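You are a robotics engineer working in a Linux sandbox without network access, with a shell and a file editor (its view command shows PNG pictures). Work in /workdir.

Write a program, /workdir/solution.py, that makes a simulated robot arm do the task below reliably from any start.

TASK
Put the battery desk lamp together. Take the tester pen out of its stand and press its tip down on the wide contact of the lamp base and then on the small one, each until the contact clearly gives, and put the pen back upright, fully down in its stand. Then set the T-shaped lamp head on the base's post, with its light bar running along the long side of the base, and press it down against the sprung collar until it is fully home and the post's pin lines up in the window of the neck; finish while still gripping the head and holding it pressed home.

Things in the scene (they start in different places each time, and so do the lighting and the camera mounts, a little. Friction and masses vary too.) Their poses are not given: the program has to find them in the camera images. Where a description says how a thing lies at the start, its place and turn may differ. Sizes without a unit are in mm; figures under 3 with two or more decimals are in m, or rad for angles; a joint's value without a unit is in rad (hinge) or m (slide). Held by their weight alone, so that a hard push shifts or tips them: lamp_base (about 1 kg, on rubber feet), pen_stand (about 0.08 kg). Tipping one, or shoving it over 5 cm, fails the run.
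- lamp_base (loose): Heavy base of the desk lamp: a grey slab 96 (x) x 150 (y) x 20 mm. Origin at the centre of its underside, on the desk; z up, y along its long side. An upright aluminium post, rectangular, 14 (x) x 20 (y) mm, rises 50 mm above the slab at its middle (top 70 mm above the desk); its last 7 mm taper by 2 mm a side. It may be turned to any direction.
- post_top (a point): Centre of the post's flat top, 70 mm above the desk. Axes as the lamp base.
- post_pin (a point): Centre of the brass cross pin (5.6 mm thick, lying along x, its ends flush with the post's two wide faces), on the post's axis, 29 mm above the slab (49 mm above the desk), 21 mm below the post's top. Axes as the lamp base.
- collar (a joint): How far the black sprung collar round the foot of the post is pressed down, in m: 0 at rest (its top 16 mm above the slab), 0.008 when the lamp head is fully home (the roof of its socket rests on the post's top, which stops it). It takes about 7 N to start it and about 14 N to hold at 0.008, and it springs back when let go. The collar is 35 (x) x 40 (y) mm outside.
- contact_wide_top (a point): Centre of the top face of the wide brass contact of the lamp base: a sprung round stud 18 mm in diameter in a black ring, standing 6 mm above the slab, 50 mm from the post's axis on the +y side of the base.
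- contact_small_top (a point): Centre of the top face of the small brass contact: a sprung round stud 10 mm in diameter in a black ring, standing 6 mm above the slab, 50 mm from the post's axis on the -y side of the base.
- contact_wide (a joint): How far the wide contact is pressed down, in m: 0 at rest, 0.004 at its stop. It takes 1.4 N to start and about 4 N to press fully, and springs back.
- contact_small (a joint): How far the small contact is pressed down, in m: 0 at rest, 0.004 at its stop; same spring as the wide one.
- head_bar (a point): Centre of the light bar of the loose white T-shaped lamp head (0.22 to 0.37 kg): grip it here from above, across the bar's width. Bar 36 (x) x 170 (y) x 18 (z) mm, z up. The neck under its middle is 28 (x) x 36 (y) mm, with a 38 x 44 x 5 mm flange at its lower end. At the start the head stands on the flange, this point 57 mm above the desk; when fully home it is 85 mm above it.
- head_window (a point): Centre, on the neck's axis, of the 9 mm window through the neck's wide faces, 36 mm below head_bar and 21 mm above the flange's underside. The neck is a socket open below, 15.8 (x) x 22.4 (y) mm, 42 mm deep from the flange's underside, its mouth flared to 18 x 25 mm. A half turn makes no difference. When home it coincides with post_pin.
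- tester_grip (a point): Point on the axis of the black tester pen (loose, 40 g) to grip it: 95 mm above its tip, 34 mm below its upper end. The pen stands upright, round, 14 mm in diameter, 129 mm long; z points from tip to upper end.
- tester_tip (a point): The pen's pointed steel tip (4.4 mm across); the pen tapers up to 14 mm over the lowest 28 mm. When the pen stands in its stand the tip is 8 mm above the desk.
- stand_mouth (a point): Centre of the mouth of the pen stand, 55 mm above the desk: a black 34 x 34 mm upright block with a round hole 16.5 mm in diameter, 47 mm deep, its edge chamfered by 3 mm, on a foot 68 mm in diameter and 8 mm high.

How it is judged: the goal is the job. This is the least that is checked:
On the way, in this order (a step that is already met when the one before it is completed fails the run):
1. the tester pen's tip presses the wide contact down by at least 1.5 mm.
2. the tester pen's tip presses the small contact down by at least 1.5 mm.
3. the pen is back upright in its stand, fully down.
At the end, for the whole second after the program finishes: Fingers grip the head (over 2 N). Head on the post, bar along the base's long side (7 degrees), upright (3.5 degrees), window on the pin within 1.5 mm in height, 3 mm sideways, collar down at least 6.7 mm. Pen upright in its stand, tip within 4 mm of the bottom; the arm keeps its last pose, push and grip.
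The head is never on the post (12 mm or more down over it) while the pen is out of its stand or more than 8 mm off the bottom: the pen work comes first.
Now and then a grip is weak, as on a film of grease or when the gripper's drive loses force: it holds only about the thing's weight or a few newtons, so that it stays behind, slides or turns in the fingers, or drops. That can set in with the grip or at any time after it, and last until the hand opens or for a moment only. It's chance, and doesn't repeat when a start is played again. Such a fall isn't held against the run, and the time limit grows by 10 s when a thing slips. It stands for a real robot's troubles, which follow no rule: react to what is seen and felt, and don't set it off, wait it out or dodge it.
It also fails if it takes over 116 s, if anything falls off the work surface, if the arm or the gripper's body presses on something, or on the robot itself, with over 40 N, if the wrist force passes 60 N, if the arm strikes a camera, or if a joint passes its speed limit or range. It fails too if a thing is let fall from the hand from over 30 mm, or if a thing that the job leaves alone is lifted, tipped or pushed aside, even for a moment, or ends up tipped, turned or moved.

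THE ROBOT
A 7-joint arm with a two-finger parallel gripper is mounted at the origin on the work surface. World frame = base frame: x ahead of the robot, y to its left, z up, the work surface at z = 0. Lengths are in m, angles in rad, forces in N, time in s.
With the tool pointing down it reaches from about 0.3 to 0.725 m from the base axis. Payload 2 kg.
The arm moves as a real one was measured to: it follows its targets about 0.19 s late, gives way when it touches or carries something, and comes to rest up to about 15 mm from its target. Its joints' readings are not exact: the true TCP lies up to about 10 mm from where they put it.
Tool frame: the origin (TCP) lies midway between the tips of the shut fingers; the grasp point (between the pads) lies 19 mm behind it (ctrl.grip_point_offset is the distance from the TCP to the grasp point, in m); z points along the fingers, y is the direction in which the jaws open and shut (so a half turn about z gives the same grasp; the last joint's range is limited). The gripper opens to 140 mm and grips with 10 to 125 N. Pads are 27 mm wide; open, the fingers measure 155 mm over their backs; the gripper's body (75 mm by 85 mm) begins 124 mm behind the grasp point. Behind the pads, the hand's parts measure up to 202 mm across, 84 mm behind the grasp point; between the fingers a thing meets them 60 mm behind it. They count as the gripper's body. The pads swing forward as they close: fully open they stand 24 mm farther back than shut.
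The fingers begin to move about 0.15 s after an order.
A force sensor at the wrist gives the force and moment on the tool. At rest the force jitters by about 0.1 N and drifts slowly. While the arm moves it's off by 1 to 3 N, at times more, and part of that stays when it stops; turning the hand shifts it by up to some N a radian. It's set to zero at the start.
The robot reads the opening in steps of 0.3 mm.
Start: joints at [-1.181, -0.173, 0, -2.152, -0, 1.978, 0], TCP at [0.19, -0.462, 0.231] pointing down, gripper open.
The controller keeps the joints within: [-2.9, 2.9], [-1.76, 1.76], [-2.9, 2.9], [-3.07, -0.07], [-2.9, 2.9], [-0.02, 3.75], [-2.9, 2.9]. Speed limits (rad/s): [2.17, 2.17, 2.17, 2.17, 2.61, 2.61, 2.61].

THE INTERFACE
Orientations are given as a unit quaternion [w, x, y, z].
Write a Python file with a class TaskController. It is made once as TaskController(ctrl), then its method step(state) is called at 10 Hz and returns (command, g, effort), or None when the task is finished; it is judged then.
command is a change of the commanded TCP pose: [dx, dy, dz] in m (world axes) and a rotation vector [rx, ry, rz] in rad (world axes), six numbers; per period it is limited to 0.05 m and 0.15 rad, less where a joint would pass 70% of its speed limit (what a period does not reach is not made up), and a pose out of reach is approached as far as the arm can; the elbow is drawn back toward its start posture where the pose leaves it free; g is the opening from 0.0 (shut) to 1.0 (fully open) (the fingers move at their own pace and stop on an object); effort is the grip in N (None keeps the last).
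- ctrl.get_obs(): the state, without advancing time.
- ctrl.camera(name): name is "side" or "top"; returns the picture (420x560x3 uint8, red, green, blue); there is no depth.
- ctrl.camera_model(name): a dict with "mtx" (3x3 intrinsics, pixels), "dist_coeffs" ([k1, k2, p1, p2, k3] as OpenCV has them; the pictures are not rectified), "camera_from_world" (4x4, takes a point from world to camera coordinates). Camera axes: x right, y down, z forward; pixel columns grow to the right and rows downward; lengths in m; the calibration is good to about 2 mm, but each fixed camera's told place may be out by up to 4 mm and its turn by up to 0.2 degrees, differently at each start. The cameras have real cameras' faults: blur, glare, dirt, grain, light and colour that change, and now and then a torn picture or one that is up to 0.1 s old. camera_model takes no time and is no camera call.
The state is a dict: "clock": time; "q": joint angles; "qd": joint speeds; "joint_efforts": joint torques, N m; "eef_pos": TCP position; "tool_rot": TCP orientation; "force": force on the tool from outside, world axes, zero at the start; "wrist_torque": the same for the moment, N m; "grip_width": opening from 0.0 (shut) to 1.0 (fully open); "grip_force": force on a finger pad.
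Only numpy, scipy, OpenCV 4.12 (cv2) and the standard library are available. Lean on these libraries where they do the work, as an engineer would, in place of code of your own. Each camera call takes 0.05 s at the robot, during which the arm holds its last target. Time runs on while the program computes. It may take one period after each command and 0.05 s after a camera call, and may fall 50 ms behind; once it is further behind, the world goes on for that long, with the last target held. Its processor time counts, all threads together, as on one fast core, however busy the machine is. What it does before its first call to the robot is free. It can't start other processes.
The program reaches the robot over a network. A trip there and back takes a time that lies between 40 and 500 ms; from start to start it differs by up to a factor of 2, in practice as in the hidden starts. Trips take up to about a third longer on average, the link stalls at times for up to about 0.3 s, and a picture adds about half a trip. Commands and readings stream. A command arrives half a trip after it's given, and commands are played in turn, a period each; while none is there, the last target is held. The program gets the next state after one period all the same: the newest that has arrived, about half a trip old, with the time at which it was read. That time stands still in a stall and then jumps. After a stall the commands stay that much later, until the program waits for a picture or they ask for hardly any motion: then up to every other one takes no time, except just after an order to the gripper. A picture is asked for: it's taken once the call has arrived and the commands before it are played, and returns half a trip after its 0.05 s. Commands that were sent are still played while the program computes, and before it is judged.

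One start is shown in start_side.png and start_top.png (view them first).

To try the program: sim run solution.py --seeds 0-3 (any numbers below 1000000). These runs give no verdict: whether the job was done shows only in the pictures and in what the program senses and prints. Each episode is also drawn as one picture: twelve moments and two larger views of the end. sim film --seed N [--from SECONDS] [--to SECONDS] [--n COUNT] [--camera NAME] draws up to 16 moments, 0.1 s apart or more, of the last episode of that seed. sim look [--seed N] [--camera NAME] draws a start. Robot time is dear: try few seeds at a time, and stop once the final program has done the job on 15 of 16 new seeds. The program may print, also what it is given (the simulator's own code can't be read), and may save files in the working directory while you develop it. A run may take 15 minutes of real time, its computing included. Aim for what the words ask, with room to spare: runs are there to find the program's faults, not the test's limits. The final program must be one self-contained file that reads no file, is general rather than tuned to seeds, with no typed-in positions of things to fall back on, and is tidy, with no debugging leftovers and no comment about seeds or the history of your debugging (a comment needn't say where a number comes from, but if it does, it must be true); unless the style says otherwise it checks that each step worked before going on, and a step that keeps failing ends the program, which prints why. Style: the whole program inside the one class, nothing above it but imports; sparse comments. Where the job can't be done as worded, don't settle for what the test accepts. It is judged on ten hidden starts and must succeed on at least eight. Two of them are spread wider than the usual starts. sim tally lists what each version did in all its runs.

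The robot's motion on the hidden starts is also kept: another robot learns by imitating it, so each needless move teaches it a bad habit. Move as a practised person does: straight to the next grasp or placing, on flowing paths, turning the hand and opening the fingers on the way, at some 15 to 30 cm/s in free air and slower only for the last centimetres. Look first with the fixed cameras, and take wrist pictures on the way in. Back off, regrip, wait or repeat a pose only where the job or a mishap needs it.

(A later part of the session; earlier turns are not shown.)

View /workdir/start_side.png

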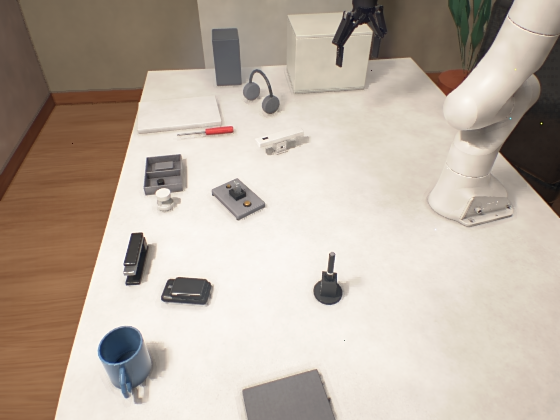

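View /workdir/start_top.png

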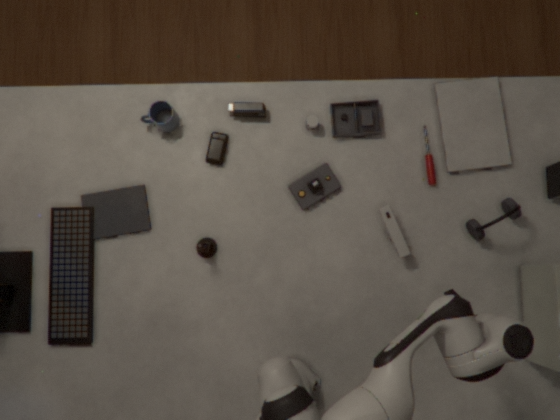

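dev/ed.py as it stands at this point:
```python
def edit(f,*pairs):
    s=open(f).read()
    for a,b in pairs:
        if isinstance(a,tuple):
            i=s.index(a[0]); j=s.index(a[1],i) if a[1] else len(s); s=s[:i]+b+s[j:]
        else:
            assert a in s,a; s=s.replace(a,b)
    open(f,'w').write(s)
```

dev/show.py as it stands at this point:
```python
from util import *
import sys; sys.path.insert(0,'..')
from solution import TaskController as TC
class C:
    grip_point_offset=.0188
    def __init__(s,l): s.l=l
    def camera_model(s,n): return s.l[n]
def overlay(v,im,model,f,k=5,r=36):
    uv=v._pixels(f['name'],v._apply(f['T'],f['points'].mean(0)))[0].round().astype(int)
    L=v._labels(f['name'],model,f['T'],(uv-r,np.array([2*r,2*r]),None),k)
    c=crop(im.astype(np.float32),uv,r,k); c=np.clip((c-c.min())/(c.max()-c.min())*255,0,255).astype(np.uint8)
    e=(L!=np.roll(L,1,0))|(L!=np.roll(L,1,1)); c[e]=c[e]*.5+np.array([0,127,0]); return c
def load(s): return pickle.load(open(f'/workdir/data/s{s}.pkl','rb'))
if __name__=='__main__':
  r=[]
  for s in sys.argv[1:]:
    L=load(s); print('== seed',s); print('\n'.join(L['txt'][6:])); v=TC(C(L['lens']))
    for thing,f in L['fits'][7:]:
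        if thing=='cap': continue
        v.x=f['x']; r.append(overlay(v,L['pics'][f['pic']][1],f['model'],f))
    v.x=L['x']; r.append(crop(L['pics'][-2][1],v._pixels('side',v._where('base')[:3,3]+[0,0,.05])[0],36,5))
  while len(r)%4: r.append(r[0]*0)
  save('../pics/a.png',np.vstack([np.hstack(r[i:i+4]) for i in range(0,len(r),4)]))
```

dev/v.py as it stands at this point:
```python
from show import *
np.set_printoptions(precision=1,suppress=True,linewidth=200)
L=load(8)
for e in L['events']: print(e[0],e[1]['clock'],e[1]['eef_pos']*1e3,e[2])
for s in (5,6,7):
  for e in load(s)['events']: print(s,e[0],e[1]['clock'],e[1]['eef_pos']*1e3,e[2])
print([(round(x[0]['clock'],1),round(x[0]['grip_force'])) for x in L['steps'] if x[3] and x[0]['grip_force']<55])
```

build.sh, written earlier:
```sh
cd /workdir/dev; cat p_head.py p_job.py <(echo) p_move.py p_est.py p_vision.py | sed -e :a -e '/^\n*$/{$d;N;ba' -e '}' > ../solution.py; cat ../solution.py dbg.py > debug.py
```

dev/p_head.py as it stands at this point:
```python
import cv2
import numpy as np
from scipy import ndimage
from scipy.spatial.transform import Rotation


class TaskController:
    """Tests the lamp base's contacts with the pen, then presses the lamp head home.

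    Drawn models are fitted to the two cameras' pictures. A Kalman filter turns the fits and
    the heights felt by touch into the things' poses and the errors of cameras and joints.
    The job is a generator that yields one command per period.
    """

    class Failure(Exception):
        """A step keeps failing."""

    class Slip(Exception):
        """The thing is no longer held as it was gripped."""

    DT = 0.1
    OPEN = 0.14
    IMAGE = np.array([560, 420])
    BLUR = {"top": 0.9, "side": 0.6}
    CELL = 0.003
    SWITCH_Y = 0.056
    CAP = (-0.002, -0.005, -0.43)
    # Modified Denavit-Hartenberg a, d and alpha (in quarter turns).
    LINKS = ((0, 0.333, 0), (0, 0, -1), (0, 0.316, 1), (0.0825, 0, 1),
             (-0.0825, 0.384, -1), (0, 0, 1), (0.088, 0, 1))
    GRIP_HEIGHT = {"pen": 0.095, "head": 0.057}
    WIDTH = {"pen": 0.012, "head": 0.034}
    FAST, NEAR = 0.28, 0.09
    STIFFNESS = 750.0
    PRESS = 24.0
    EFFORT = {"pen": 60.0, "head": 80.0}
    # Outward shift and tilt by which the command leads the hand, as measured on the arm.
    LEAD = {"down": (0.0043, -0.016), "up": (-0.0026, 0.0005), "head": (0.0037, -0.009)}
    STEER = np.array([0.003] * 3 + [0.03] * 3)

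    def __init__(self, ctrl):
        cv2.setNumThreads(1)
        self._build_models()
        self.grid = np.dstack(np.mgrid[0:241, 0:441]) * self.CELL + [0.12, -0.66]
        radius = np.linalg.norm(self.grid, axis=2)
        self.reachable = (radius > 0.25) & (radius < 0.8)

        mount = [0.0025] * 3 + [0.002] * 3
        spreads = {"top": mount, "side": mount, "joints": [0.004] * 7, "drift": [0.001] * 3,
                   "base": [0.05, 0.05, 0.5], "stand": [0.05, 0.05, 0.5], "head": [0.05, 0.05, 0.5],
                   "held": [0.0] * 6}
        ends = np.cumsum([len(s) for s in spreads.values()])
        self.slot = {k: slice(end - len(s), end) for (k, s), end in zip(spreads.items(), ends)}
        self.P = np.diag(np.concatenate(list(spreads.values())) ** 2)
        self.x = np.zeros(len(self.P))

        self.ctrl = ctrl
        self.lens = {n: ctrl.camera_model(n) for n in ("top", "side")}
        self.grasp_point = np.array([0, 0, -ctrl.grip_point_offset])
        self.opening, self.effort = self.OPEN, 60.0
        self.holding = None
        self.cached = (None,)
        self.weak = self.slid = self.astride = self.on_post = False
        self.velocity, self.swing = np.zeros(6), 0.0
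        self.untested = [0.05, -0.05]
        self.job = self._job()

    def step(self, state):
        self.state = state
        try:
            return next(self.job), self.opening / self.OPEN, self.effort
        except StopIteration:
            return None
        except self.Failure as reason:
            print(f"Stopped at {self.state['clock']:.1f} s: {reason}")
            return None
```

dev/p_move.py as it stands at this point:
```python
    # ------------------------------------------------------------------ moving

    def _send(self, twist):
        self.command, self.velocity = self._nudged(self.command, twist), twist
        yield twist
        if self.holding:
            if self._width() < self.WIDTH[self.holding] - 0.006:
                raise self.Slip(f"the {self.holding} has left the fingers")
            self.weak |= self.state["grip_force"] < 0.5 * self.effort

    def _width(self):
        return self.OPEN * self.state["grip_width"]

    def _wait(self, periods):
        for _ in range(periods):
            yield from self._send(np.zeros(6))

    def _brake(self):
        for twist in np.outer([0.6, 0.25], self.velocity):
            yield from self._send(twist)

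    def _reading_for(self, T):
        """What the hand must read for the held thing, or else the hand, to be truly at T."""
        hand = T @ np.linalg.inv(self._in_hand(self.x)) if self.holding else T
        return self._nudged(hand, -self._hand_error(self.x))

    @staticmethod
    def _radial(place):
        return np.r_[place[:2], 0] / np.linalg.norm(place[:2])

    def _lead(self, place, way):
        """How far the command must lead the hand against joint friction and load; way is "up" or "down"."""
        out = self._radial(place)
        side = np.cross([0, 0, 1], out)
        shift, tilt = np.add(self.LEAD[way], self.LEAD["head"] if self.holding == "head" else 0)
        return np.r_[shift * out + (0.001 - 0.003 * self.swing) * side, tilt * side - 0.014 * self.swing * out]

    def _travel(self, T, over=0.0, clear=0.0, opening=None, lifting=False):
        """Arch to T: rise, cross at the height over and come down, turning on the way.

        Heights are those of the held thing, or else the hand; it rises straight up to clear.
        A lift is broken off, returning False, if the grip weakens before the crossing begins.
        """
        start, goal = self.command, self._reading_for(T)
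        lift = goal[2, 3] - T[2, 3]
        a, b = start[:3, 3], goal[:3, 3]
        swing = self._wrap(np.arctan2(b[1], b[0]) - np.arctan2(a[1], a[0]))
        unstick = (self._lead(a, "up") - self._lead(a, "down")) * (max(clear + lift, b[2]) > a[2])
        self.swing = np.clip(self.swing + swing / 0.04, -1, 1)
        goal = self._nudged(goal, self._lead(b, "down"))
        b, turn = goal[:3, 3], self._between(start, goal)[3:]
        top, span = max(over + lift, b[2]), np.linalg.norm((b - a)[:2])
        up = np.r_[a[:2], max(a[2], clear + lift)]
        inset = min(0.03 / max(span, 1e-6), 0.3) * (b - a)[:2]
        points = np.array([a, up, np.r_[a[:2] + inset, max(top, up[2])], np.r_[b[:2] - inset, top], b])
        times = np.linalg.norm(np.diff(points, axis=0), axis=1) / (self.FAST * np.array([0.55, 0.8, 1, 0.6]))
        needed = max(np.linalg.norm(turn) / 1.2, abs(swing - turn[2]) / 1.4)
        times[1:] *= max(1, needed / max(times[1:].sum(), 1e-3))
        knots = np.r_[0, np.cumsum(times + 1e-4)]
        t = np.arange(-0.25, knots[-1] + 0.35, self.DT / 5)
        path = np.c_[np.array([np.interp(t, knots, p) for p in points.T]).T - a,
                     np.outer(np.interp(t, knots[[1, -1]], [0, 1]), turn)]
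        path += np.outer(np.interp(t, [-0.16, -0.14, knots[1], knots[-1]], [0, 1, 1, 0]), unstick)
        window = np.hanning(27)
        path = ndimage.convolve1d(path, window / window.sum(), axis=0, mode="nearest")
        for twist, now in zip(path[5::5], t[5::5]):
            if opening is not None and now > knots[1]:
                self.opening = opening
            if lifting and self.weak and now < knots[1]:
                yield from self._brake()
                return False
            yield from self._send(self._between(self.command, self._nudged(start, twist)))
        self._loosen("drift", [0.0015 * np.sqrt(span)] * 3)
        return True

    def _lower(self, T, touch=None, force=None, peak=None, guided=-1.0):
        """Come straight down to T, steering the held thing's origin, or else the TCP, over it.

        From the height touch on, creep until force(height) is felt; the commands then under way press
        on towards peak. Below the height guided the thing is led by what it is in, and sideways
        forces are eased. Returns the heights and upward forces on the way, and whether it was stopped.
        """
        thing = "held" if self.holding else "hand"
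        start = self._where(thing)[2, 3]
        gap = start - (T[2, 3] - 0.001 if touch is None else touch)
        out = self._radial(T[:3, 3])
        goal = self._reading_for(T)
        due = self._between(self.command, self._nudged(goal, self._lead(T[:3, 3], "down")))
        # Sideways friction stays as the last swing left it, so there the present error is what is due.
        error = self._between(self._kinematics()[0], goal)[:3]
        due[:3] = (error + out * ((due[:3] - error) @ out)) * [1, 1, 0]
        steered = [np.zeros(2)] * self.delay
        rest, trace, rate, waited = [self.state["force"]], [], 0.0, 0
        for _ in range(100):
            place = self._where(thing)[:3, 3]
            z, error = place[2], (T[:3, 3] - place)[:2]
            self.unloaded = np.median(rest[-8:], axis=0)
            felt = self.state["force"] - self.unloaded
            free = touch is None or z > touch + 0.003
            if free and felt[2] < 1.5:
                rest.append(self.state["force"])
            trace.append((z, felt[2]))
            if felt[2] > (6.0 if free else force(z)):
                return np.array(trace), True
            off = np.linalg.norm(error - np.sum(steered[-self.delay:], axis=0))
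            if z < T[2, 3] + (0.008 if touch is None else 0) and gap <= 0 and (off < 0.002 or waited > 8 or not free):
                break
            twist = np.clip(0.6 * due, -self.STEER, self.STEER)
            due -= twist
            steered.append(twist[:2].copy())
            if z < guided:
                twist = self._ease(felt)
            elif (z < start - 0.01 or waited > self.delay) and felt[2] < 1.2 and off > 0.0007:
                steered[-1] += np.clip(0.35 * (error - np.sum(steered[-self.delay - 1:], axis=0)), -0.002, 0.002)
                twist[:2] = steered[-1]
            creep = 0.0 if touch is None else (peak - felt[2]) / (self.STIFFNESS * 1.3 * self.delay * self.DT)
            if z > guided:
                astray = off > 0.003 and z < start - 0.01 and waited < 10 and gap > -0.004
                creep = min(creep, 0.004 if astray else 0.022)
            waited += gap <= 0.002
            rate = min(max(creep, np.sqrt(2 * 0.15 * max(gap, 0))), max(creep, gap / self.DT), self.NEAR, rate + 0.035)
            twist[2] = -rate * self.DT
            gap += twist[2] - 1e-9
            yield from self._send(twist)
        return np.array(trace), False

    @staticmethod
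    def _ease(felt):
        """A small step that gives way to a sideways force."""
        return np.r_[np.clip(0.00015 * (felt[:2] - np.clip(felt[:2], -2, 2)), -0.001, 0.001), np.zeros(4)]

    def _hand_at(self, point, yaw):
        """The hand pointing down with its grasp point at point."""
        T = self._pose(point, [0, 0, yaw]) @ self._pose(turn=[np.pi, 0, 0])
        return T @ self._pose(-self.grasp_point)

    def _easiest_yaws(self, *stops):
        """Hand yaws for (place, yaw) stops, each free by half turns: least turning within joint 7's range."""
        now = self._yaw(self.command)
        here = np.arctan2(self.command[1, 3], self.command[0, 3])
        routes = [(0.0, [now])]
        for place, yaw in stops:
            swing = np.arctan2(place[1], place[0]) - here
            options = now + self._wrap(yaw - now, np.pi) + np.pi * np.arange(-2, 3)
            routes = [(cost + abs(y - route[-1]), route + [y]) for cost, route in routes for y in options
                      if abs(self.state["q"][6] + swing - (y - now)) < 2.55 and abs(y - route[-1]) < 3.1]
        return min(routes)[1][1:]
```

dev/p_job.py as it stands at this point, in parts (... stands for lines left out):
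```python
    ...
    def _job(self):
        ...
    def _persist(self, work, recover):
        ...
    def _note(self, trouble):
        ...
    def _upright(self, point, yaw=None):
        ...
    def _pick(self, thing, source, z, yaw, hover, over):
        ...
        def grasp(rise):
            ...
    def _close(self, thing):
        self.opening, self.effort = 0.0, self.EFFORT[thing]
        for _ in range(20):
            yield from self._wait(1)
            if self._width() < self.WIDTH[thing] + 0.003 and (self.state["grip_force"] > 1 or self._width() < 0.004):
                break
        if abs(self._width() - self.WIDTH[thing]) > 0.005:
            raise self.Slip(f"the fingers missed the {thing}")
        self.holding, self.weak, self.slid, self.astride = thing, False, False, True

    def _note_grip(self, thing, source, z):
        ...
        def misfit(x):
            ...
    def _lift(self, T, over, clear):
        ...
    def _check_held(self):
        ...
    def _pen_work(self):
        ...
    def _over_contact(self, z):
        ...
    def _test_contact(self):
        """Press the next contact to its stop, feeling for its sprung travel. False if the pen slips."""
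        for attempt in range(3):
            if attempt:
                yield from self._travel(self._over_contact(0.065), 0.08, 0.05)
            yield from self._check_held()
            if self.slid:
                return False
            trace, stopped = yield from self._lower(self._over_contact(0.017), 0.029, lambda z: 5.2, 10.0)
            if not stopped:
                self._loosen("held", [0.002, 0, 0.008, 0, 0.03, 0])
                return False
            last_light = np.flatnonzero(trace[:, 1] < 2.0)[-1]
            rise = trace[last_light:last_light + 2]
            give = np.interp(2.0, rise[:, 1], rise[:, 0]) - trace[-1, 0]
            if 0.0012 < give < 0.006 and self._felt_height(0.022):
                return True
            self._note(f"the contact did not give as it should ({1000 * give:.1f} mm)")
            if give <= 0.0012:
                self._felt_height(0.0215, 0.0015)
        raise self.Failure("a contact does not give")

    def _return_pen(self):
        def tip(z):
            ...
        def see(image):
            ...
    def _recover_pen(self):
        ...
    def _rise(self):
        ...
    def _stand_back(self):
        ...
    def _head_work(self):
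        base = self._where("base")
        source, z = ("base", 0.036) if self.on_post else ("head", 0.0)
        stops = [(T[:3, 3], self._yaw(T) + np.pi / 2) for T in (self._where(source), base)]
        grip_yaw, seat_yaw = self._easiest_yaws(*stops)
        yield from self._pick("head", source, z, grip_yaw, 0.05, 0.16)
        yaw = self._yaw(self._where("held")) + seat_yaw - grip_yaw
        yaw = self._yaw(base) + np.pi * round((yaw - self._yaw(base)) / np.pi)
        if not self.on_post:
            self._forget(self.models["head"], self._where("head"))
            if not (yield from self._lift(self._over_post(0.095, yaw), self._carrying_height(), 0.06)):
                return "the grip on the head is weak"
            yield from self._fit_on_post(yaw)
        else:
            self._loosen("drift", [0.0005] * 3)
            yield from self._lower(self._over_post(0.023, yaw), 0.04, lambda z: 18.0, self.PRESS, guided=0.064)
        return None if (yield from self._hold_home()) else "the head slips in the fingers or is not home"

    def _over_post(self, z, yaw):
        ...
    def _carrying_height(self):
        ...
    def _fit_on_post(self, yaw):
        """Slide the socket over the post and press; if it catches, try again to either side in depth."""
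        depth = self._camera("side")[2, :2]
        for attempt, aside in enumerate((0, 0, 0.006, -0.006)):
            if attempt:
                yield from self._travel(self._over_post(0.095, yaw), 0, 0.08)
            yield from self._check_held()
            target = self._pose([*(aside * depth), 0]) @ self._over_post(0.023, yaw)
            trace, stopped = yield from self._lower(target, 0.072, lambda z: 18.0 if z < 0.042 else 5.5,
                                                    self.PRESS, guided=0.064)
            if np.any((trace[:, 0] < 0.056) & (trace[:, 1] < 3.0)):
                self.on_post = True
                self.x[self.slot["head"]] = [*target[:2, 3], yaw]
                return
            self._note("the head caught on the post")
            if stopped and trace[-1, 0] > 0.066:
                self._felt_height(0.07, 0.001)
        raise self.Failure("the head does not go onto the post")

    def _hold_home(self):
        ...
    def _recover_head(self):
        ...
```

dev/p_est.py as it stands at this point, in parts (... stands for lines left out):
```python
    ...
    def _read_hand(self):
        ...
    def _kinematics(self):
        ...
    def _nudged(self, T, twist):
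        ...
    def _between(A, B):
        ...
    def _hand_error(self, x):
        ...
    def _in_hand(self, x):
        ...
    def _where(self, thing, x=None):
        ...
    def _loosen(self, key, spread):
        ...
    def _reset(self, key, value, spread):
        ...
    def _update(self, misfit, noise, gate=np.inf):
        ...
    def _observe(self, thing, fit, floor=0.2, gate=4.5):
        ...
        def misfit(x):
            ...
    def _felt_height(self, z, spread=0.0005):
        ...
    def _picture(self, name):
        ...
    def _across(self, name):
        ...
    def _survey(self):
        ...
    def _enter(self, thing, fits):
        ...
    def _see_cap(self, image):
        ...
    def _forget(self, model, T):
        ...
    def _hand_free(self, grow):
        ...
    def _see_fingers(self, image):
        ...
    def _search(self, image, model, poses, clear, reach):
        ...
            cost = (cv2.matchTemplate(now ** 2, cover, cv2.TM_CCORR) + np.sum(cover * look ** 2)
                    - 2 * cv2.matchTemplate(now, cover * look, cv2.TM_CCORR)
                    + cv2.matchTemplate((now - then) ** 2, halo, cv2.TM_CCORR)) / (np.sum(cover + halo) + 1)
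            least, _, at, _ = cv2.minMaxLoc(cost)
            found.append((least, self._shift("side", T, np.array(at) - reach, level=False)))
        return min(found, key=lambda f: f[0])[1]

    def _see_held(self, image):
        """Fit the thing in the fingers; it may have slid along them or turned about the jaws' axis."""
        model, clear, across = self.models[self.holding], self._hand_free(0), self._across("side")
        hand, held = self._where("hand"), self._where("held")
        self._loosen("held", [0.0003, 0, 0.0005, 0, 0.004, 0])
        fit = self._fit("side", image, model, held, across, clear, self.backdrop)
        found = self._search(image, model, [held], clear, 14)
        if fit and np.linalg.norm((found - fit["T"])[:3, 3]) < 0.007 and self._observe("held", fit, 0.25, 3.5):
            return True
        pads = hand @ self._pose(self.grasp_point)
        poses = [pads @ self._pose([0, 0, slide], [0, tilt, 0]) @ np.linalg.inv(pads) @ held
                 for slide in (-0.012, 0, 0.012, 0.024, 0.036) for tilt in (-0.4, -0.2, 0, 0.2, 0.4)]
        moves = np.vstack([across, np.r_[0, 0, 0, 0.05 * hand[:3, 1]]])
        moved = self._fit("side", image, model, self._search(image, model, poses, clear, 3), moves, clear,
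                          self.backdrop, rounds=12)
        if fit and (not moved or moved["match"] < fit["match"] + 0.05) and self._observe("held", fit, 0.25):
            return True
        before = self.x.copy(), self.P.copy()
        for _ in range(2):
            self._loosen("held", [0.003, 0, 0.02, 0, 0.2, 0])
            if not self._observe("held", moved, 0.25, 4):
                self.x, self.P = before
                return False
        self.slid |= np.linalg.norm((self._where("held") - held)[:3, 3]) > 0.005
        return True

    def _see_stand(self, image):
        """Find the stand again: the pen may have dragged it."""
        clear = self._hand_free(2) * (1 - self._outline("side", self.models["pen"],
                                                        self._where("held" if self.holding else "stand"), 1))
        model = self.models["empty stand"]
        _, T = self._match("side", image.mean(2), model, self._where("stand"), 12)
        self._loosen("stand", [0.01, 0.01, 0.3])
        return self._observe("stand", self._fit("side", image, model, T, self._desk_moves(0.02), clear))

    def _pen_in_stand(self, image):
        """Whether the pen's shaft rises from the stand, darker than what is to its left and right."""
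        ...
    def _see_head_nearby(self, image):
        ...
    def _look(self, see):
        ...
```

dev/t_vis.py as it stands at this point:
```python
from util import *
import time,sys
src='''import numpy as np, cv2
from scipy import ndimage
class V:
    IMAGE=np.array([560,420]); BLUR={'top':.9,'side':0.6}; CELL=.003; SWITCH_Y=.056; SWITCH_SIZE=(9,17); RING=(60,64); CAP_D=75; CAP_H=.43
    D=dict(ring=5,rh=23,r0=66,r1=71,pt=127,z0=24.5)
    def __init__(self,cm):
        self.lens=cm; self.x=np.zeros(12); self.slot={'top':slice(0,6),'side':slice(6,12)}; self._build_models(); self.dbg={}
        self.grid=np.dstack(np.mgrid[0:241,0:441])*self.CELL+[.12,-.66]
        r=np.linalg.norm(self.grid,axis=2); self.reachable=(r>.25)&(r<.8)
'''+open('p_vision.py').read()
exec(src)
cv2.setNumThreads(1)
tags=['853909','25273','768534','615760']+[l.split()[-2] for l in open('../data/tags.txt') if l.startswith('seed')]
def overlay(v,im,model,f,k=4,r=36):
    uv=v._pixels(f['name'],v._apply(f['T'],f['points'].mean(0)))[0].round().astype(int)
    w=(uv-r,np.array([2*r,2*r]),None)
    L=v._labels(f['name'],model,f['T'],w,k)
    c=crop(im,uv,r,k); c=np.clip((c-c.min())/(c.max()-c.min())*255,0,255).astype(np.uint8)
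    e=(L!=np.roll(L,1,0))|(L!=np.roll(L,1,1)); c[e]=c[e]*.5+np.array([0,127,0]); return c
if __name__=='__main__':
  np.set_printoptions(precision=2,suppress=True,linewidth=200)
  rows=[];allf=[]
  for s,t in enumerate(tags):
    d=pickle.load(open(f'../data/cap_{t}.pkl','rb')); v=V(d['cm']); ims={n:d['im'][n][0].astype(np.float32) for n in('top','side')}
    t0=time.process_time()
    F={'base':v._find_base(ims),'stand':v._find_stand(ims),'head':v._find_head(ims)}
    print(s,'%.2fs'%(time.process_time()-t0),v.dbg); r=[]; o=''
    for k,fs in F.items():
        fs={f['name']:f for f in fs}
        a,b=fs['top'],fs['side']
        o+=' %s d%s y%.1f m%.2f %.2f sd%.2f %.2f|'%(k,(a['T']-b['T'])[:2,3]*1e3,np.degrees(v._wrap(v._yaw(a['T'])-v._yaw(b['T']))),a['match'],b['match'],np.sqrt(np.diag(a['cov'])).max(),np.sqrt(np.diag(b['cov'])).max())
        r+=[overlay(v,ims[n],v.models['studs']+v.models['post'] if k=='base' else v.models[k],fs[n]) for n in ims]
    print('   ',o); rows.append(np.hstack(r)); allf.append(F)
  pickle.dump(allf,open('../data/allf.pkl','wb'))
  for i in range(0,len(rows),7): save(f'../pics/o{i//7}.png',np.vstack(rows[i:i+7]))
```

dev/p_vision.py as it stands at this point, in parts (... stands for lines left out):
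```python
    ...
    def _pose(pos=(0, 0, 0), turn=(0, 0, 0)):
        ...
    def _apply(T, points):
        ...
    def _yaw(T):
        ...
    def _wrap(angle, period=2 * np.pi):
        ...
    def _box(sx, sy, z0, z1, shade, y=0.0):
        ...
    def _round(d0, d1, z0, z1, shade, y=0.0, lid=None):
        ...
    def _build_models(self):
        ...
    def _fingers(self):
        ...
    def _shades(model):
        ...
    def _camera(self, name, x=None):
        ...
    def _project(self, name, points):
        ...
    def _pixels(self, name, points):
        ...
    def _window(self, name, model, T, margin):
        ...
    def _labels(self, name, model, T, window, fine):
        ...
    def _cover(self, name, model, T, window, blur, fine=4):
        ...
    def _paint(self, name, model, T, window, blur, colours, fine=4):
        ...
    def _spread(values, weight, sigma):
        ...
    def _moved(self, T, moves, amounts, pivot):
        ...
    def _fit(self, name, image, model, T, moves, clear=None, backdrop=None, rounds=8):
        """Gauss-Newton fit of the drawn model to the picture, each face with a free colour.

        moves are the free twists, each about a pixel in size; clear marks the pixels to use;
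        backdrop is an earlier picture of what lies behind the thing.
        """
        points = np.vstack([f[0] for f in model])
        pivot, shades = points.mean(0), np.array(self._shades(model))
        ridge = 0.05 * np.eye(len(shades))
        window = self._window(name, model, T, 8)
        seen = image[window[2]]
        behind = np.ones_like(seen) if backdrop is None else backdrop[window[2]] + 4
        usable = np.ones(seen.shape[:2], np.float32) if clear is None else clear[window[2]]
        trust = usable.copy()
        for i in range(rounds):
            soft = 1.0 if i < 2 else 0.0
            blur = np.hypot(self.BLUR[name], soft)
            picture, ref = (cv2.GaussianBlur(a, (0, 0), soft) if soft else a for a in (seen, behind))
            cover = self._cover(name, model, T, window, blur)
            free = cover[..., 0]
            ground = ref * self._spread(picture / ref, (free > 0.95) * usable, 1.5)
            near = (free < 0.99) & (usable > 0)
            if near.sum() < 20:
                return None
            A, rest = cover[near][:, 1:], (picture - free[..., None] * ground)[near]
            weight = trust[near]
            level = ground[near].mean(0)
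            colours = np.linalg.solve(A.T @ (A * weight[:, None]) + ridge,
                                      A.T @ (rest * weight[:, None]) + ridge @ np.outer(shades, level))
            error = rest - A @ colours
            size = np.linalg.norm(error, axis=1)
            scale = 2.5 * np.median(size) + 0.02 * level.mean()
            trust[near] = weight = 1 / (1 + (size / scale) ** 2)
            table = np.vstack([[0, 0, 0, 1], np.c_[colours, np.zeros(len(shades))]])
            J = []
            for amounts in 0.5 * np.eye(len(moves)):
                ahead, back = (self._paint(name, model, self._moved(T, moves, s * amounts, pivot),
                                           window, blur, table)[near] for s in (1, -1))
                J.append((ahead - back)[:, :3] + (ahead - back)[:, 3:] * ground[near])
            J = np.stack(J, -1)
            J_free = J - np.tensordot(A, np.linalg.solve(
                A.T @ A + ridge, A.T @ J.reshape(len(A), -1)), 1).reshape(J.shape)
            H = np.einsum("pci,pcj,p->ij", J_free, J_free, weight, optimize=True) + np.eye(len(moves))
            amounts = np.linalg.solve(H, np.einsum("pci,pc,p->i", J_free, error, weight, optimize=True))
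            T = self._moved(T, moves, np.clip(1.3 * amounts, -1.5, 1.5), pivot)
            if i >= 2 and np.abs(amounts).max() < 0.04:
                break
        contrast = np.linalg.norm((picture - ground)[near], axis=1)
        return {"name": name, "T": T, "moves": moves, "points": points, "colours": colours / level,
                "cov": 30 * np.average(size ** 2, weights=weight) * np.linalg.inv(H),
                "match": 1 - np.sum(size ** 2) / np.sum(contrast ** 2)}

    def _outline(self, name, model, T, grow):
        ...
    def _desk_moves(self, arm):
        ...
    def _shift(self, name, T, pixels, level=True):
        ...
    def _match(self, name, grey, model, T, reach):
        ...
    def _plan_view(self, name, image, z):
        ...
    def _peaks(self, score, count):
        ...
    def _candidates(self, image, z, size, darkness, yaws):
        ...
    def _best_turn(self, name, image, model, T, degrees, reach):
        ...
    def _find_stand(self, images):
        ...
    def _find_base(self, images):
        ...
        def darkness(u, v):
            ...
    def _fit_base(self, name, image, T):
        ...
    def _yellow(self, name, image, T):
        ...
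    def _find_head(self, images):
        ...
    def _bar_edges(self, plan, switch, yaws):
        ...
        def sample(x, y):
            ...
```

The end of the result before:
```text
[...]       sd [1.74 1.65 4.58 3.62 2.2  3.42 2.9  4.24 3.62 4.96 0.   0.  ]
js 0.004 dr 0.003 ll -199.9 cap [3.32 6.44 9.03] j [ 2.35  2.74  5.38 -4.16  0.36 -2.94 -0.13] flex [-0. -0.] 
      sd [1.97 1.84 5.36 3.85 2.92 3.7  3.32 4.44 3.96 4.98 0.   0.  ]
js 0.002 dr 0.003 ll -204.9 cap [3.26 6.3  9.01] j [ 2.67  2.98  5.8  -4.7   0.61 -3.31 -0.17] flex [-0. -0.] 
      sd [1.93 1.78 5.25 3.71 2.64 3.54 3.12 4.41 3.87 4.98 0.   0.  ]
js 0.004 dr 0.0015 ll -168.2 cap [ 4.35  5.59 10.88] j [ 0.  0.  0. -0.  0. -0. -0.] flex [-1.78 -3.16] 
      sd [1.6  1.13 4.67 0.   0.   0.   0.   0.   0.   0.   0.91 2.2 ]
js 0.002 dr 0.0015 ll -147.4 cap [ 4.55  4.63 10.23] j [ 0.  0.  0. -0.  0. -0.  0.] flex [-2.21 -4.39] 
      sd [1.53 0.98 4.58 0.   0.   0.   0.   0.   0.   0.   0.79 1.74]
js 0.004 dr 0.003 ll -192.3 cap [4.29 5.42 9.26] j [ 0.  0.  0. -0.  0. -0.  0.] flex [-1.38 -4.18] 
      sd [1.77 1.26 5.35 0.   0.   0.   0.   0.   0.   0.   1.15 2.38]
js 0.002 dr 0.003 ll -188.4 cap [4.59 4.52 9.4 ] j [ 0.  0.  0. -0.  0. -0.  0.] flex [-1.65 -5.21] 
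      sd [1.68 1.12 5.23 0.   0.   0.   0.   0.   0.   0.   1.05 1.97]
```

```bash
cd /workdir/dev; python3 - <<'E'
from ed import edit
edit('p_head.py',("CAP = (-0.002, -0.005, -0.43)","CAP = (0.0, 0.0, -0.42)"),('[0.004] * 7','[0.0045] * 7'),
('''Outward shift and tilt by''','Outward shift, rise and tilt by'),
('{"down": (0.0043, -0.016), "up": (-0.0026, 0.0005), "head": (0.0037, -0.009)}','{"down": (0.0039, 0, -0.014), "up": (-0.0026, 0, 0.0005), "head": (0.0015, 0.007, -0.004)}'))
edit('p_move.py',("shift, tilt = np.add","shift, rise, tilt = np.add"),("        return np.r_[shift * out + (0.001 - 0.003 * self.swing) * side, tilt * side - 0.014 * self.swing * out]","        return np.r_[shift * out + (0.001 - 0.003 * self.swing) * side + [0, 0, rise],\n                     tilt * side - 0.014 * self.swing * out]"),
("0.0015 * np.sqrt(span)","0.0025 * np.sqrt(span)"),
("""                astray = off > 0.003 and z < start - 0.01 and waited < 10 and gap > -0.004
                creep = min(creep, 0.004 if astray else 0.022)""","""                astray = np.linalg.norm(error) > 0.0025 and waited < 14 and -0.004 < gap < 0.002
                creep = min(creep, 0.003 if astray else 0.022)"""),
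('''            self.weak |= self.state["grip_force"] < 0.5 * self.effort''','''            self.weak |= self.state["clock"] > self.closed_at + 0.15 and self.state["grip_force"] < 0.4 * self.effort'''))
edit('p_job.py',("thing, False, False, True\n","thing, False, False, True\n        self.closed_at = self.state[\"clock\"]\n"),
(("            last_light =","        raise self.Failure(\"a contact"),'''            force = trace[:, 1] - np.median(trace[trace[:, 1] < 0.9, 1][-4:])
            give = trace[np.flatnonzero(force < 1.1)[-1] + 1, 0] - trace[-1, 0]
            height_fits = self._felt_height(0.0225, 0.0009)
            if 0.0008 < give < 0.006 and height_fits:
                return True
            self._note(f"the contact did not give as it should ({1000 * give:.1f} mm)")
            self._loosen("held", [0.001, 0, 0.003, 0, 0.01, 0])
'''),("self._over_post(0.095, yaw)","self._over_post(0.1, yaw)"),("else 0.12\n","else 0.115\n"),("self._lower(target, 0.072,","self._lower(target, 0.075,"))
edit('p_est.py',("        self._loosen(\"held\", [0.0003, 0, 0.0005, 0, 0.004, 0])\n","        self._loosen(\"held\", [0.0003, 0, 0.004 if self.weak else 0.0008, 0, 0.004, 0])\n"),
("""        found = self._search(image, model, [held], clear, 14)
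        if fit and np.linalg.norm((found - fit["T"])[:3, 3]) < 0.007 and self._observe("held", fit, 0.25, 3.5):
            return True
""","""        if fit and fit["match"] > self.GOOD_FIT[self.holding] and self._observe("held", fit, 0.25, 3.5):
            return True
"""))
edit('p_head.py',("    PRESS =",'    GOOD_FIT = {"pen": 0.85, "head": 0.7}\n    PRESS ='))
edit('p_est.py',("(0.0, 0.0, -0.42)","(0.0, 0.0, -0.42)") ) if 0 else None
E
bash build.sh; cat > t_held.py <<'E'
from show import *
import time
np.set_printoptions(precision=1,suppress=True,linewidth=220)
cases=[(0,0),(.006,0),(-.01,0),(.015,0),(.03,0),(0,.1),(0,-.2),(.012,.3)]
print(cases)
for s in sys.argv[1:]:
    L=load(s); v=TC(C(L['lens']))
    for i in sorted({f['pic'] for th,f in L['fits'] if th=='held'}):
        n,im,v.state,x,P,v.holding,g,bd=L['pics'][i]; v.backdrop=bd.astype(np.float32); im=im.astype(np.float32); o=[]; T0=None
        for sl,ti in cases:
            v.x,v.P=x.copy(),P.copy(); v.slid=False
            v.gripped=np.linalg.inv(v._pose([0,0,sl],[0,ti,0]))@g
            ms=[]; of=v._fit
            def ff(*a,**k):
                f=TC._fit(v,*a,**k); ms.append(f['match'] if f else 0); return f
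            v._fit=ff; t=time.process_time(); ok=v._see_held(im); t=time.process_time()-t; del v._fit
            T=v._where('held')
            if T0 is None: T0=T; o.append('%s %d%d m%s %.0fms'%(v.holding,ok,v.slid,np.round(np.array(ms)*100).astype(int),t*1e3))
            else: e=v._between(T0,T); o.append('%d%d %s %4.1f/%3.1f'%(ok,v.slid,np.round(np.array(ms)*100).astype(int),np.linalg.norm(e[:3])*1e3,np.degrees(np.linalg.norm(e[3:]))))
        print(s,' | '.join(o))
E
OMP_NUM_THREADS=1 python3 t_held.py 5 6 7 8
```

```text
[(0, 0), (0.006, 0), (-0.01, 0), (0.015, 0), (0.03, 0), (0, 0.1), (0, -0.2), (0.012, 0.3)]
5 pen 10 m[91] 44ms | 10 [91]  5.7/0.2 | 10 [92]  9.6/0.3 | 10 [88 91] 14.4/0.3 | 11 [80 91]  5.9/0.5 | 10 [88]  7.4/5.9 | 10 [86] 18.4/11.5 | 11 [83 92]  5.3/0.9
5 pen 10 m[94] 36ms | 10 [94]  5.6/0.2 | 10 [94]  9.5/0.2 | 10 [90] 14.4/0.2 | 10 [89 90] 29.0/0.5 | 10 [91]  7.8/5.9 | 10 [91] 16.2/11.6 | 11 [86 94]  3.4/2.2
5 pen 10 m[93] 36ms | 10 [93]  4.9/0.1 | 10 [93 93]  8.1/0.1 | 10 [92 93] 13.8/0.1 | 10 [89] 29.2/0.1 | 10 [92]  9.2/5.8 | 10 [91] 17.9/11.6 | 11 [83 93]  4.7/2.1
5 head 10 m[81] 58ms | 10 [78]  5.1/0.1 | 10 [80 81]  8.5/0.2 | 00 [60 -4] 15.3/0.0 | 11 [ 4 66] 37.2/13.7 | 10 [80]  7.3/5.8 | 11 [44 81]  6.3/4.4 | 11 [69 80]  1.4/0.6
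6 pen 10 m[96] 72ms | 10 [95]  5.8/0.1 | 10 [96]  9.7/0.5 | 11 [94 96]  1.9/0.9 | 11 [93 96]  1.3/1.1 | 10 [95]  8.4/5.8 | 10 [95] 20.5/11.3 | 11 [84 96]  3.3/1.8
6 pen 10 m[98] 45ms | 10 [97]  5.2/0.2 | 11 [98 98]  6.2/2.9 | 11 [97 98]  5.0/2.9 | 11 [95 98]  4.3/2.9 | 10 [96]  9.1/5.8 | 10 [96] 17.3/11.6 | 10 [90] 29.1/17.1
6 pen 10 m[97] 51ms | 10 [96]  5.2/0.1 | 10 [92] 10.2/0.1 | 10 [96] 13.9/0.1 | 10 [94 97] 27.5/0.4 | 10 [96]  9.1/5.9 | 10 [92] 18.0/11.7 | 10 [89] 28.5/17.3
6 head 10 m[81] 48ms | 10 [81]  4.9/0.2 | 10 [81 47]  8.4/0.3 | 11 [80 57] 10.0/11.5 | 11 [12 65]  1.7/5.8 | 11 [64 77]  0.8/0.5 | 10 [61 57] 10.2/11.5 | 11 [62 80]  0.5/0.0
6 head 10 m[77] 59ms | 10 [77 36]  4.5/0.1 | 11 [77 51] 26.1/18.6 | 11 [49 60]  2.9/7.3 | 11 [21 63]  2.6/6.6 | 11 [65 77]  1.4/0.3 | 10 [64 34] 10.2/11.5 | 11 [70 77]  1.5/0.3
6 head 10 m[77] 60ms | 10 [77 39]  4.3/0.1 | 11 [77 52] 28.4/19.3 | 11 [55 64]  2.4/6.9 | 00 [26 31] 30.0/0.0 | 11 [67 76]  1.1/0.2 | 10 [63 64] 10.3/11.4 | 11 [74 76]  1.2/0.1
7 pen 10 m[97] 37ms | 10 [97]  5.2/0.3 | 10 [97]  8.7/0.4 | 11 [96 97]  3.7/1.6 | 11 [94 97]  3.3/1.8 | 10 [95]  9.1/5.9 | 10 [92] 18.0/11.7 | 10 [90] 29.1/17.2
7 pen 10 m[96] 63ms | 10 [96]  5.0/0.2 | 10 [88] 10.1/0.1 | 10 [92] 14.1/0.2 | 11 [91 95]  2.5/1.2 | 10 [92]  8.6/5.9 | 10 [88] 17.1/11.6 | 11 [85 93]  2.2/3.2
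7 pen 10 m[94] 52ms | 10 [94]  5.6/0.2 | 10 [95]  9.3/0.1 | 10 [93] 14.1/0.4 | 00 [90 33] 29.9/0.0 | 10 [92]  7.9/5.9 | 10 [87  0] 15.8/11.7 | 11 [85 93]  2.9/2.2
7 head 10 m[61 30] 764ms | 10 [60 37]  5.1/0.1 | 10 [61 20]  8.7/0.2 | 11 [-31  71] 22.0/16.7 | 10 [72 60] 32.6/0.1 | 11 [48 65] 24.9/17.7 | 00 [14  5] 10.5/11.5 | 11 [51 70] 22.2/16.9
8 pen 10 m[97] 45ms | 10 [97]  5.5/0.2 | 10 [97 97]  9.2/0.3 | 10 [96] 13.9/0.5 | 10 [94 97] 28.4/0.6 | 10 [93]  7.7/6.0 | 10 [88] 15.8/11.9 | 11 [79 96]  4.5/0.8
8 pen 10 m[97] 47ms | 10 [97]  5.6/0.1 | 10 [97 97]  9.3/0.2 | 10 [97] 14.2/0.2 | 10 [94 97] 28.7/0.5 | 10 [94]  8.7/5.8 | 11 [87 97]  2.6/0.6 | 11 [79 97]  4.5/0.5
8 pen 10 m[97] 49ms | 10 [97]  5.5/0.2 | 10 [98 97]  9.3/0.2 | 10 [97 97] 14.2/0.3 | 11 [94 96]  7.6/2.4 | 10 [94]  8.8/5.7 | 11 [91 97]  3.8/0.3 | 11 [88 97]  3.7/0.7
8 pen 10 m[97] 42ms | 10 [97]  5.6/0.0 | 10 [97 97]  9.3/0.2 | 10 [96] 14.5/0.1 | 10 [94 97] 28.9/0.4 | 10 [95]  8.9/5.7 | 11 [90 97]  1.6/1.3 | 11 [87 96]  3.5/1.8
8 pen 10 m[95] 44ms | 10 [95]  4.9/0.1 | 10 [91] 11.4/0.0 | 10 [94] 14.1/0.0 | 10 [92] 27.9/0.3 | 10 [93]  9.2/5.8 | 10 [91] 17.8/11.6 | 11 [83 96]  3.6/2.3
8 head 10 m[88] 62ms | 10 [88]  4.9/0.1 | 10 [88 37]  8.3/0.2 | 11 [32 51] 35.8/21.8 | 11 [11 76] 39.0/15.6 | 10 [77]  2.8/5.7 | 00 [64 19] 11.0/11.5 | 11 [55 74] 35.2/12.7
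```

```bash
cd /workdir/dev; python3 - <<'E'
from ed import edit
edit('p_est.py',(("    def _see_held","    def _see_stand"),'''    def _see_held(self, image):
        """Fit the thing in the fingers; it may have slid along them or turned about the jaws' axis."""
        model, clear = self.models[self.holding], self._hand_free(0)
        hand, held = self._where("hand"), self._where("held")
        moves = np.vstack([self._across("side"), np.r_[0, 0, 0, 0.05 * hand[:3, 1]]])
        if self.holding == "pen":
            moves = moves[:2]
            slid = [self._pose(s * hand[:3, 2]) @ held for s in np.arange(-0.024, 0.045, 0.004)]
            other = [self._search(image, model, slid, clear, 3)]
        else:
            other = [self._pose(s * hand[:3, 2]) @ held for s in (0.01, 0.02)]
        fit = self._fit("side", image, model, held, moves, clear, self.backdrop)
        for T in other:
            if fit and (fit["match"] > 0.55 if self.holding == "head" else np.linalg.norm((T - fit["T"])[:3, 3]) < 0.004):
                break
            rival = self._fit("side", image, model, T, moves, clear, self.backdrop)
            if rival and (not fit or 1 - rival["match"] < 0.8 * (1 - fit["match"])):
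                fit = rival
        self._loosen("held", [0.0003, 0, 0.004 if self.weak else 0.001, 0, 0.006, 0])
        if self._observe("held", fit, 0.25, 3.3):
            return True
        if not fit or fit["match"] < 0.7:
            return False
        before = self.P.copy()
        self._loosen("held", [0.002, 0, 0.02, 0, 0.05 if self.holding == "pen" else 0.12, 0])
        if not self._observe("held", fit, 0.25, 4):
            self.P = before
            return False
        self.slid |= np.linalg.norm((self._where("held") - held)[:3, 3]) > 0.008
        return True

'''))
edit('p_head.py',('    GOOD_FIT = {"pen": 0.85, "head": 0.7}\n',''))
edit('p_job.py',("trace[:, 0] < 0.056","trace[:, 0] < 0.06"),("[0.001, 0, 0.003, 0, 0.01, 0]","[0.001, 0, 0.003, 0, 0.05, 0]"))
E
bash build.sh; OMP_NUM_THREADS=1 python3 t_held.py 5 6 7 8
```

```text
[(0, 0), (0.006, 0), (-0.01, 0), (0.015, 0), (0.03, 0), (0, 0.1), (0, -0.2), (0.012, 0.3)]
5 pen 10 m[91] 327ms | 10 [91]  5.6/0.2 | 10 [92 92]  9.3/0.3 | 11 [88 92]  1.9/0.8 | 11 [80 92]  1.6/0.3 | 10 [88]  7.4/5.9 | 10 [86 89] 18.4/11.5 | 10 [83 86] 26.9/17.4
5 pen 10 m[94] 344ms | 10 [94]  5.5/0.2 | 11 [94 94]  2.2/1.1 | 11 [90 95]  1.0/0.4 | 11 [89 94]  1.7/0.1 | 10 [91 90]  7.8/5.9 | 10 [91] 16.2/11.6 | 11 [86 83] 20.6/15.0
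5 pen 10 m[93 91] 320ms | 10 [93 92]  4.7/0.1 | 11 [93 92]  3.5/1.4 | 11 [92 91]  1.6/0.6 | 11 [89 92]  1.4/0.2 | 10 [92 89]  9.1/5.8 | 10 [91] 17.8/11.6 | 11 [83 84] 20.1/15.4
5 head 10 m[80] 92ms | 10 [81]  4.8/0.2 | 11 [81]  1.2/0.5 | 00 [70] 15.3/0.0 | 11 [ 8 47 80]  4.6/3.0 | 10 [81]  0.3/0.3 | 11 [80]  0.8/0.7 | 10 [81] 13.2/8.4
6 pen 10 m[96] 382ms | 10 [95]  5.7/0.1 | 10 [96 96]  9.3/0.4 | 11 [94 96]  2.7/0.6 | 11 [93 96]  1.9/0.3 | 10 [95]  8.4/5.8 | 10 [95 95] 20.4/11.3 | 11 [84 93] 22.4/17.5
6 pen 10 m[98] 313ms | 10 [97]  4.9/0.1 | 11 [98 97]  2.4/1.2 | 11 [97]  1.4/0.5 | 11 [95 97]  1.8/0.1 | 10 [96]  9.1/5.8 | 10 [96] 17.3/11.5 | 11 [90 94] 22.2/16.0
6 pen 10 m[97] 288ms | 10 [96]  5.0/0.0 | 11 [92 97]  3.1/1.0 | 10 [96 97] 12.7/0.2 | 11 [94 97]  4.2/0.1 | 10 [96 96]  9.1/5.8 | 10 [92 92] 18.0/11.6 | 10 [89 91] 28.4/17.3
6 head 10 m[81] 53ms | 10 [81]  4.6/0.1 | 11 [81]  0.3/0.1 | 11 [79]  1.2/0.5 | 11 [15 39 81]  1.1/0.2 | 10 [81]  0.3/0.0 | 00 [64] 12.2/11.4 | 10 [60] 18.4/17.3
6 head 10 m[77] 53ms | 10 [77]  0.8/0.3 | 11 [77]  1.5/0.7 | 11 [44 77]  0.9/0.2 | 11 [26 37 77]  1.1/0.1 | 10 [78]  1.3/0.4 | 00 [62] 10.6/11.4 | 00 [66] 19.9/17.3
6 head 10 m[77] 60ms | 10 [77]  0.6/0.0 | 11 [77]  1.3/0.4 | 11 [47 77]  0.7/0.1 | 11 [30 40 77]  1.1/0.2 | 10 [77]  1.1/0.2 | 00 [64] 10.9/11.4 | 10 [72] 20.4/13.4
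7 pen 10 m[97] 280ms | 10 [97 97]  5.0/0.3 | 10 [97 97]  8.3/0.3 | 11 [96 97]  0.8/0.2 | 11 [94 97]  0.4/0.0 | 10 [95]  9.1/5.8 | 10 [92 92] 18.0/11.6 | 10 [90 90] 29.1/17.2
7 pen 10 m[96] 327ms | 10 [96]  4.7/0.2 | 11 [88 96]  2.6/1.3 | 11 [92 96]  1.3/0.6 | 11 [91 96]  1.4/0.2 | 10 [92 92]  8.5/5.8 | 10 [88 88] 17.0/11.6 | 11 [85 82] 18.3/14.5
7 pen 10 m[94 94] 326ms | 10 [94 94]  5.5/0.1 | 10 [95 93]  9.1/0.1 | 10 [93 94] 13.9/0.4 | 11 [90  0] 12.6/0.2 | 10 [92 92]  7.9/5.9 | 11 [87 59]  8.8/7.9 | 10 [85 87] 27.1/17.4
7 head 10 m[60] 118ms | 00 [59]  6.5/0.2 | 00 [60]  9.5/0.2 | 11 [75] 25.2/14.5 | 10 [72] 37.3/1.7 | 10 [60]  4.9/5.1 | 00 [61] 11.5/11.7 | 00 [53 14 53] 19.7/17.0
8 pen 10 m[97] 337ms | 10 [97]  5.4/0.2 | 11 [97 97]  2.0/0.1 | 10 [96 97] 13.6/0.4 | 11 [94 97]  4.5/0.1 | 10 [93 92]  7.7/6.0 | 10 [88 85] 15.8/11.9 | 10 [79] 27.2/17.6
8 pen 10 m[97] 292ms | 10 [97]  5.4/0.1 | 11 [97 97]  2.1/0.0 | 10 [97 97] 13.9/0.2 | 11 [94 97]  4.3/0.1 | 10 [94 93]  8.6/5.8 | 11 [87]  7.5/7.1 | 11 [79] 17.2/14.4
8 pen 10 m[97] 324ms | 10 [97]  5.3/0.1 | 11 [98 97]  3.7/1.4 | 11 [97 97]  3.5/1.0 | 11 [94 97]  3.5/0.4 | 10 [94 95]  8.8/5.7 | 11 [91 91]  9.1/6.9 | 11 [88 86] 20.6/15.8
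8 pen 10 m[97] 250ms | 10 [97]  5.4/0.0 | 11 [97 97]  0.9/0.4 | 11 [96 97]  1.9/0.1 | 11 [94 97]  2.7/0.0 | 10 [95 95]  8.8/5.7 | 11 [90 89] 10.7/7.7 | 11 [87 83] 17.4/14.3
8 pen 10 m[95 95] 251ms | 10 [95 95]  4.7/0.0 | 11 [91 95]  2.4/0.7 | 10 [94 95] 13.9/0.0 | 11 [92 95]  3.2/0.1 | 10 [93 93]  9.2/5.8 | 10 [91 91] 17.8/11.5 | 10 [83 84] 28.7/17.3
8 head 10 m[88] 45ms | 10 [88]  4.7/0.1 | 11 [88]  0.8/0.0 | 00 [68] 14.9/0.1 | 11 [48 71] 19.6/12.7 | 10 [88]  0.6/0.2 | 11 [88]  0.9/1.0 | 11 [50 71]  3.3/13.1
```

```bash
cd /workdir/dev; python3 - <<'E'
from ed import edit
edit('p_vision.py',("            scale = 2.5 * np.median(size) + 0.02 * level.mean()\n","            contrast = np.linalg.norm((picture - ground)[near], axis=1)\n            scale = 2.5 * np.median(size) + 0.2 * np.percentile(contrast, 85)\n"),
("        contrast = np.linalg.norm((picture - ground)[near], axis=1)\n        return","        return"))
edit('p_est.py',("            moves = moves[:2]\n",""),("np.arange(-0.024, 0.045, 0.004)]","(-0.015, 0, 0.015, 0.035)]"),("slid, clear, 3)]","slid, clear, 5)]"),("0.05 * hand[:3, 1]","0.08 * hand[:3, 1]"),("0.05 if self.holding == \"pen\" else 0.12","0.12"))
E
bash build.sh; OMP_NUM_THREADS=1 python3 t_held.py 5 6 7 8; cat > v.py <<'E'
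from show import *
import cProfile,pstats
L=load(5); v=TC(C(L['lens'])); i=[f['pic'] for th,f in L['fits'] if th=='held'][0]
n,im,v.state,v.x,v.P,v.holding,v.gripped,bd=L['pics'][i]; v.backdrop=bd.astype(np.float32); im=im.astype(np.float32)
cProfile.run('v._see_held(im)','/tmp/pr'); pstats.Stats('/tmp/pr').sort_stats('tottime').print_stats(12)
E
OMP_NUM_THREADS=1 python3 v.py | tail -20
```

```text
[(0, 0), (0.006, 0), (-0.01, 0), (0.015, 0), (0.03, 0), (0, 0.1), (0, -0.2), (0.012, 0.3)]
5 pen 10 m[88 91] 154ms | 10 [88 91]  5.5/0.3 | 10 [92 91]  9.3/0.4 | 10 [88] 14.5/0.1 | 11 [84 91]  2.0/1.1 | 10 [91 91]  7.9/5.7 | 11 [89 92]  1.5/0.8 | 10 [88 88] 27.4/17.1
5 pen 10 m[95 95] 106ms | 10 [95 95]  5.4/0.3 | 11 [91 95]  2.1/1.2 | 11 [91 93]  1.9/1.2 | 11 [89] 10.2/1.1 | 10 [95 94]  7.6/5.6 | 11 [96 95]  4.3/2.9 | 11 [94 91]  1.5/0.9
5 pen 10 m[93 93] 129ms | 10 [93 93]  4.5/0.2 | 11 [94 93]  6.9/3.5 | 11 [94 93]  4.4/2.9 | 10 [88] 29.2/0.1 | 10 [94 93]  8.9/5.8 | 10 [94 93] 17.4/11.2 | 11 [93 93]  3.6/3.4
5 head 10 m[81] 59ms | 10 [81]  4.8/0.1 | 11 [81]  1.3/0.6 | 11 [81]  4.6/2.9 | 00 [11 64] 30.2/0.0 | 10 [81]  0.5/0.0 | 11 [80]  1.0/0.9 | 11 [82]  7.5/5.1
6 pen 10 m[96] 88ms | 11 [96]  3.1/0.3 | 10 [96 96]  9.0/0.7 | 11 [95 96]  2.8/0.1 | 11 [95 96]  2.2/0.5 | 10 [96 96]  8.3/5.5 | 10 [95] 18.5/10.8 | 11 [94 96]  3.5/2.8
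6 pen 10 m[98 98] 133ms | 10 [98 98]  4.9/0.2 | 11 [98 98]  4.5/2.4 | 11 [98 98]  2.8/2.0 | 11 [95 98]  2.4/1.5 | 11 [98 98]  3.1/1.8 | 11 [98 98]  6.0/3.7 | 11 [98 98]  2.2/0.8
6 pen 10 m[97 97] 120ms | 10 [97 97]  5.2/0.0 | 11 [92 97]  3.0/1.3 | 10 [97 96] 13.2/0.1 | 11 [94] 12.0/2.0 | 10 [97 97]  8.7/5.6 | 11 [97 97]  5.6/3.3 | 11 [96 96]  5.2/1.8
6 head 10 m[81] 44ms | 10 [81]  4.6/0.1 | 11 [82]  0.4/0.2 | 11 [81]  0.8/0.3 | 11 [15 38 81]  0.8/0.0 | 10 [81]  0.3/0.2 | 11 [72]  0.7/0.6 | 10 [60] 18.7/17.3
6 head 10 m[77] 40ms | 10 [77]  0.8/0.3 | 11 [77]  1.7/0.8 | 11 [47 77]  1.0/0.3 | 11 [30 37 78]  1.2/0.0 | 10 [78]  1.3/0.4 | 00 [64] 10.6/11.4 | 10 [67] 21.4/16.8
6 head 10 m[77] 41ms | 10 [77]  3.9/0.4 | 11 [77]  1.5/0.7 | 11 [53 77]  0.6/0.2 | 11 [32 42 77]  1.0/0.1 | 10 [77]  1.1/0.3 | 00 [65] 11.0/11.4 | 10 [73] 20.2/13.4
7 pen 10 m[97 97] 114ms | 10 [97 97]  4.9/0.4 | 11 [97 97]  3.4/1.2 | 11 [97]  2.1/1.1 | 11 [86 97]  1.2/0.7 | 10 [97 97]  8.7/5.7 | 11 [97 97]  6.8/3.5 | 11 [97 97]  2.4/2.1
7 pen 10 m[96] 99ms | 10 [96 96]  4.9/0.2 | 11 [88 96]  2.3/1.1 | 11 [93 96]  1.8/0.9 | 11 [90 96]  1.7/0.9 | 10 [96 96]  8.1/5.4 | 11 [96 96]  4.1/2.6 | 11 [95 95]  1.5/0.6
7 pen 10 m[95 94] 128ms | 10 [94 94]  5.5/0.0 | 10 [95 95]  9.1/0.1 | 10 [94 94] 13.8/0.1 | 11 [90 28] 15.6/3.1 | 10 [94 94]  7.3/5.5 | 11 [94 61]  2.4/1.0 | 11 [94 94]  8.0/3.9
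7 head 10 m[60] 46ms | 00 [61]  6.5/0.1 | 00 [60]  9.5/0.1 | 11 [71] 24.1/16.5 | 10 [74] 36.4/3.2 | 10 [60]  4.9/5.3 | 00 [61] 11.3/11.6 | 00 [66] 19.7/17.1
8 pen 10 m[97] 77ms | 10 [97 97]  5.4/0.1 | 10 [97 97]  9.1/0.3 | 10 [97 97] 13.6/0.3 | 11 [94 97]  4.5/0.4 | 10 [97 97]  6.5/5.4 | 11 [97 97]  2.2/1.6 | 11 [96 96]  6.5/1.7
8 pen 10 m[97] 102ms | 10 [97 97]  5.4/0.1 | 11 [97 97]  1.9/0.3 | 10 [97 97] 13.8/0.2 | 11 [95 97]  4.6/0.1 | 11 [97 97]  2.7/0.3 | 11 [97 97]  2.4/1.3 | 11 [97 96]  5.3/1.1
8 pen 10 m[97 97] 118ms | 10 [97 97]  5.4/0.2 | 11 [98 97]  2.2/0.5 | 11 [97]  4.6/1.4 | 11 [93 97]  3.2/0.4 | 10 [97 97]  7.6/5.0 | 11 [93 98]  1.4/0.7 | 11 [97 96]  4.8/2.4
8 pen 10 m[97] 87ms | 10 [97]  5.6/0.1 | 11 [97 97]  1.0/0.6 | 10 [97 97] 14.0/0.2 | 11 [95 97]  2.9/0.4 | 10 [97 97]  8.0/5.2 | 11 [97 97]  2.2/1.6 | 11 [97 96]  4.1/2.3
8 pen 10 m[96 96] 97ms | 10 [96 96]  5.0/0.1 | 11 [91 96]  3.6/1.9 | 10 [95 96] 13.6/0.0 | 10 [93] 28.1/0.0 | 10 [96 95]  8.9/5.6 | 10 [97 95] 17.1/10.7 | 11 [96 94]  4.5/2.5
8 head 10 m[88] 42ms | 10 [88]  4.6/0.1 | 11 [89]  0.8/0.6 | 11 [71] 19.9/13.1 | 11 [72] 30.2/11.9 | 10 [88]  0.7/0.4 | 11 [88]  1.2/1.0 | 11 [52 73]  3.3/12.1
         35412 function calls (35411 primitive calls) in 0.140 seconds

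   Ordered by: internal time
   List reduced from 264 to 12 due to restriction <12>

   ncalls  tottime  percall  cumtime  percall filename:lineno(function)
      340    0.025    0.000    0.025    0.000 {method 'reduce' of 'numpy.ufunc' objects}
      169    0.021    0.000    0.021    0.000 {projectPoints}
       12    0.016    0.001    0.016    0.001 {matchTemplate}
      507    0.011    0.000    0.011    0.000 {Rodrigues}
      117    0.005    0.000    0.034    0.000 /workdir/dev/../solution.py:820(_labels)
      100    0.004    0.000    0.004    0.000 {LUT}
        2    0.004    0.002    0.073    0.037 /workdir/dev/../solution.py:864(_fit)
      100    0.003    0.000    0.003    0.000 {resize}
      140    0.002    0.000    0.002    0.000 {GaussianBlur}
      507    0.002    0.000    0.015    0.000 /workdir/dev/../solution.py:725(_pose)
      294    0.002    0.000    0.002    0.000 /workdir/dev/../solution.py:732(_apply)
```

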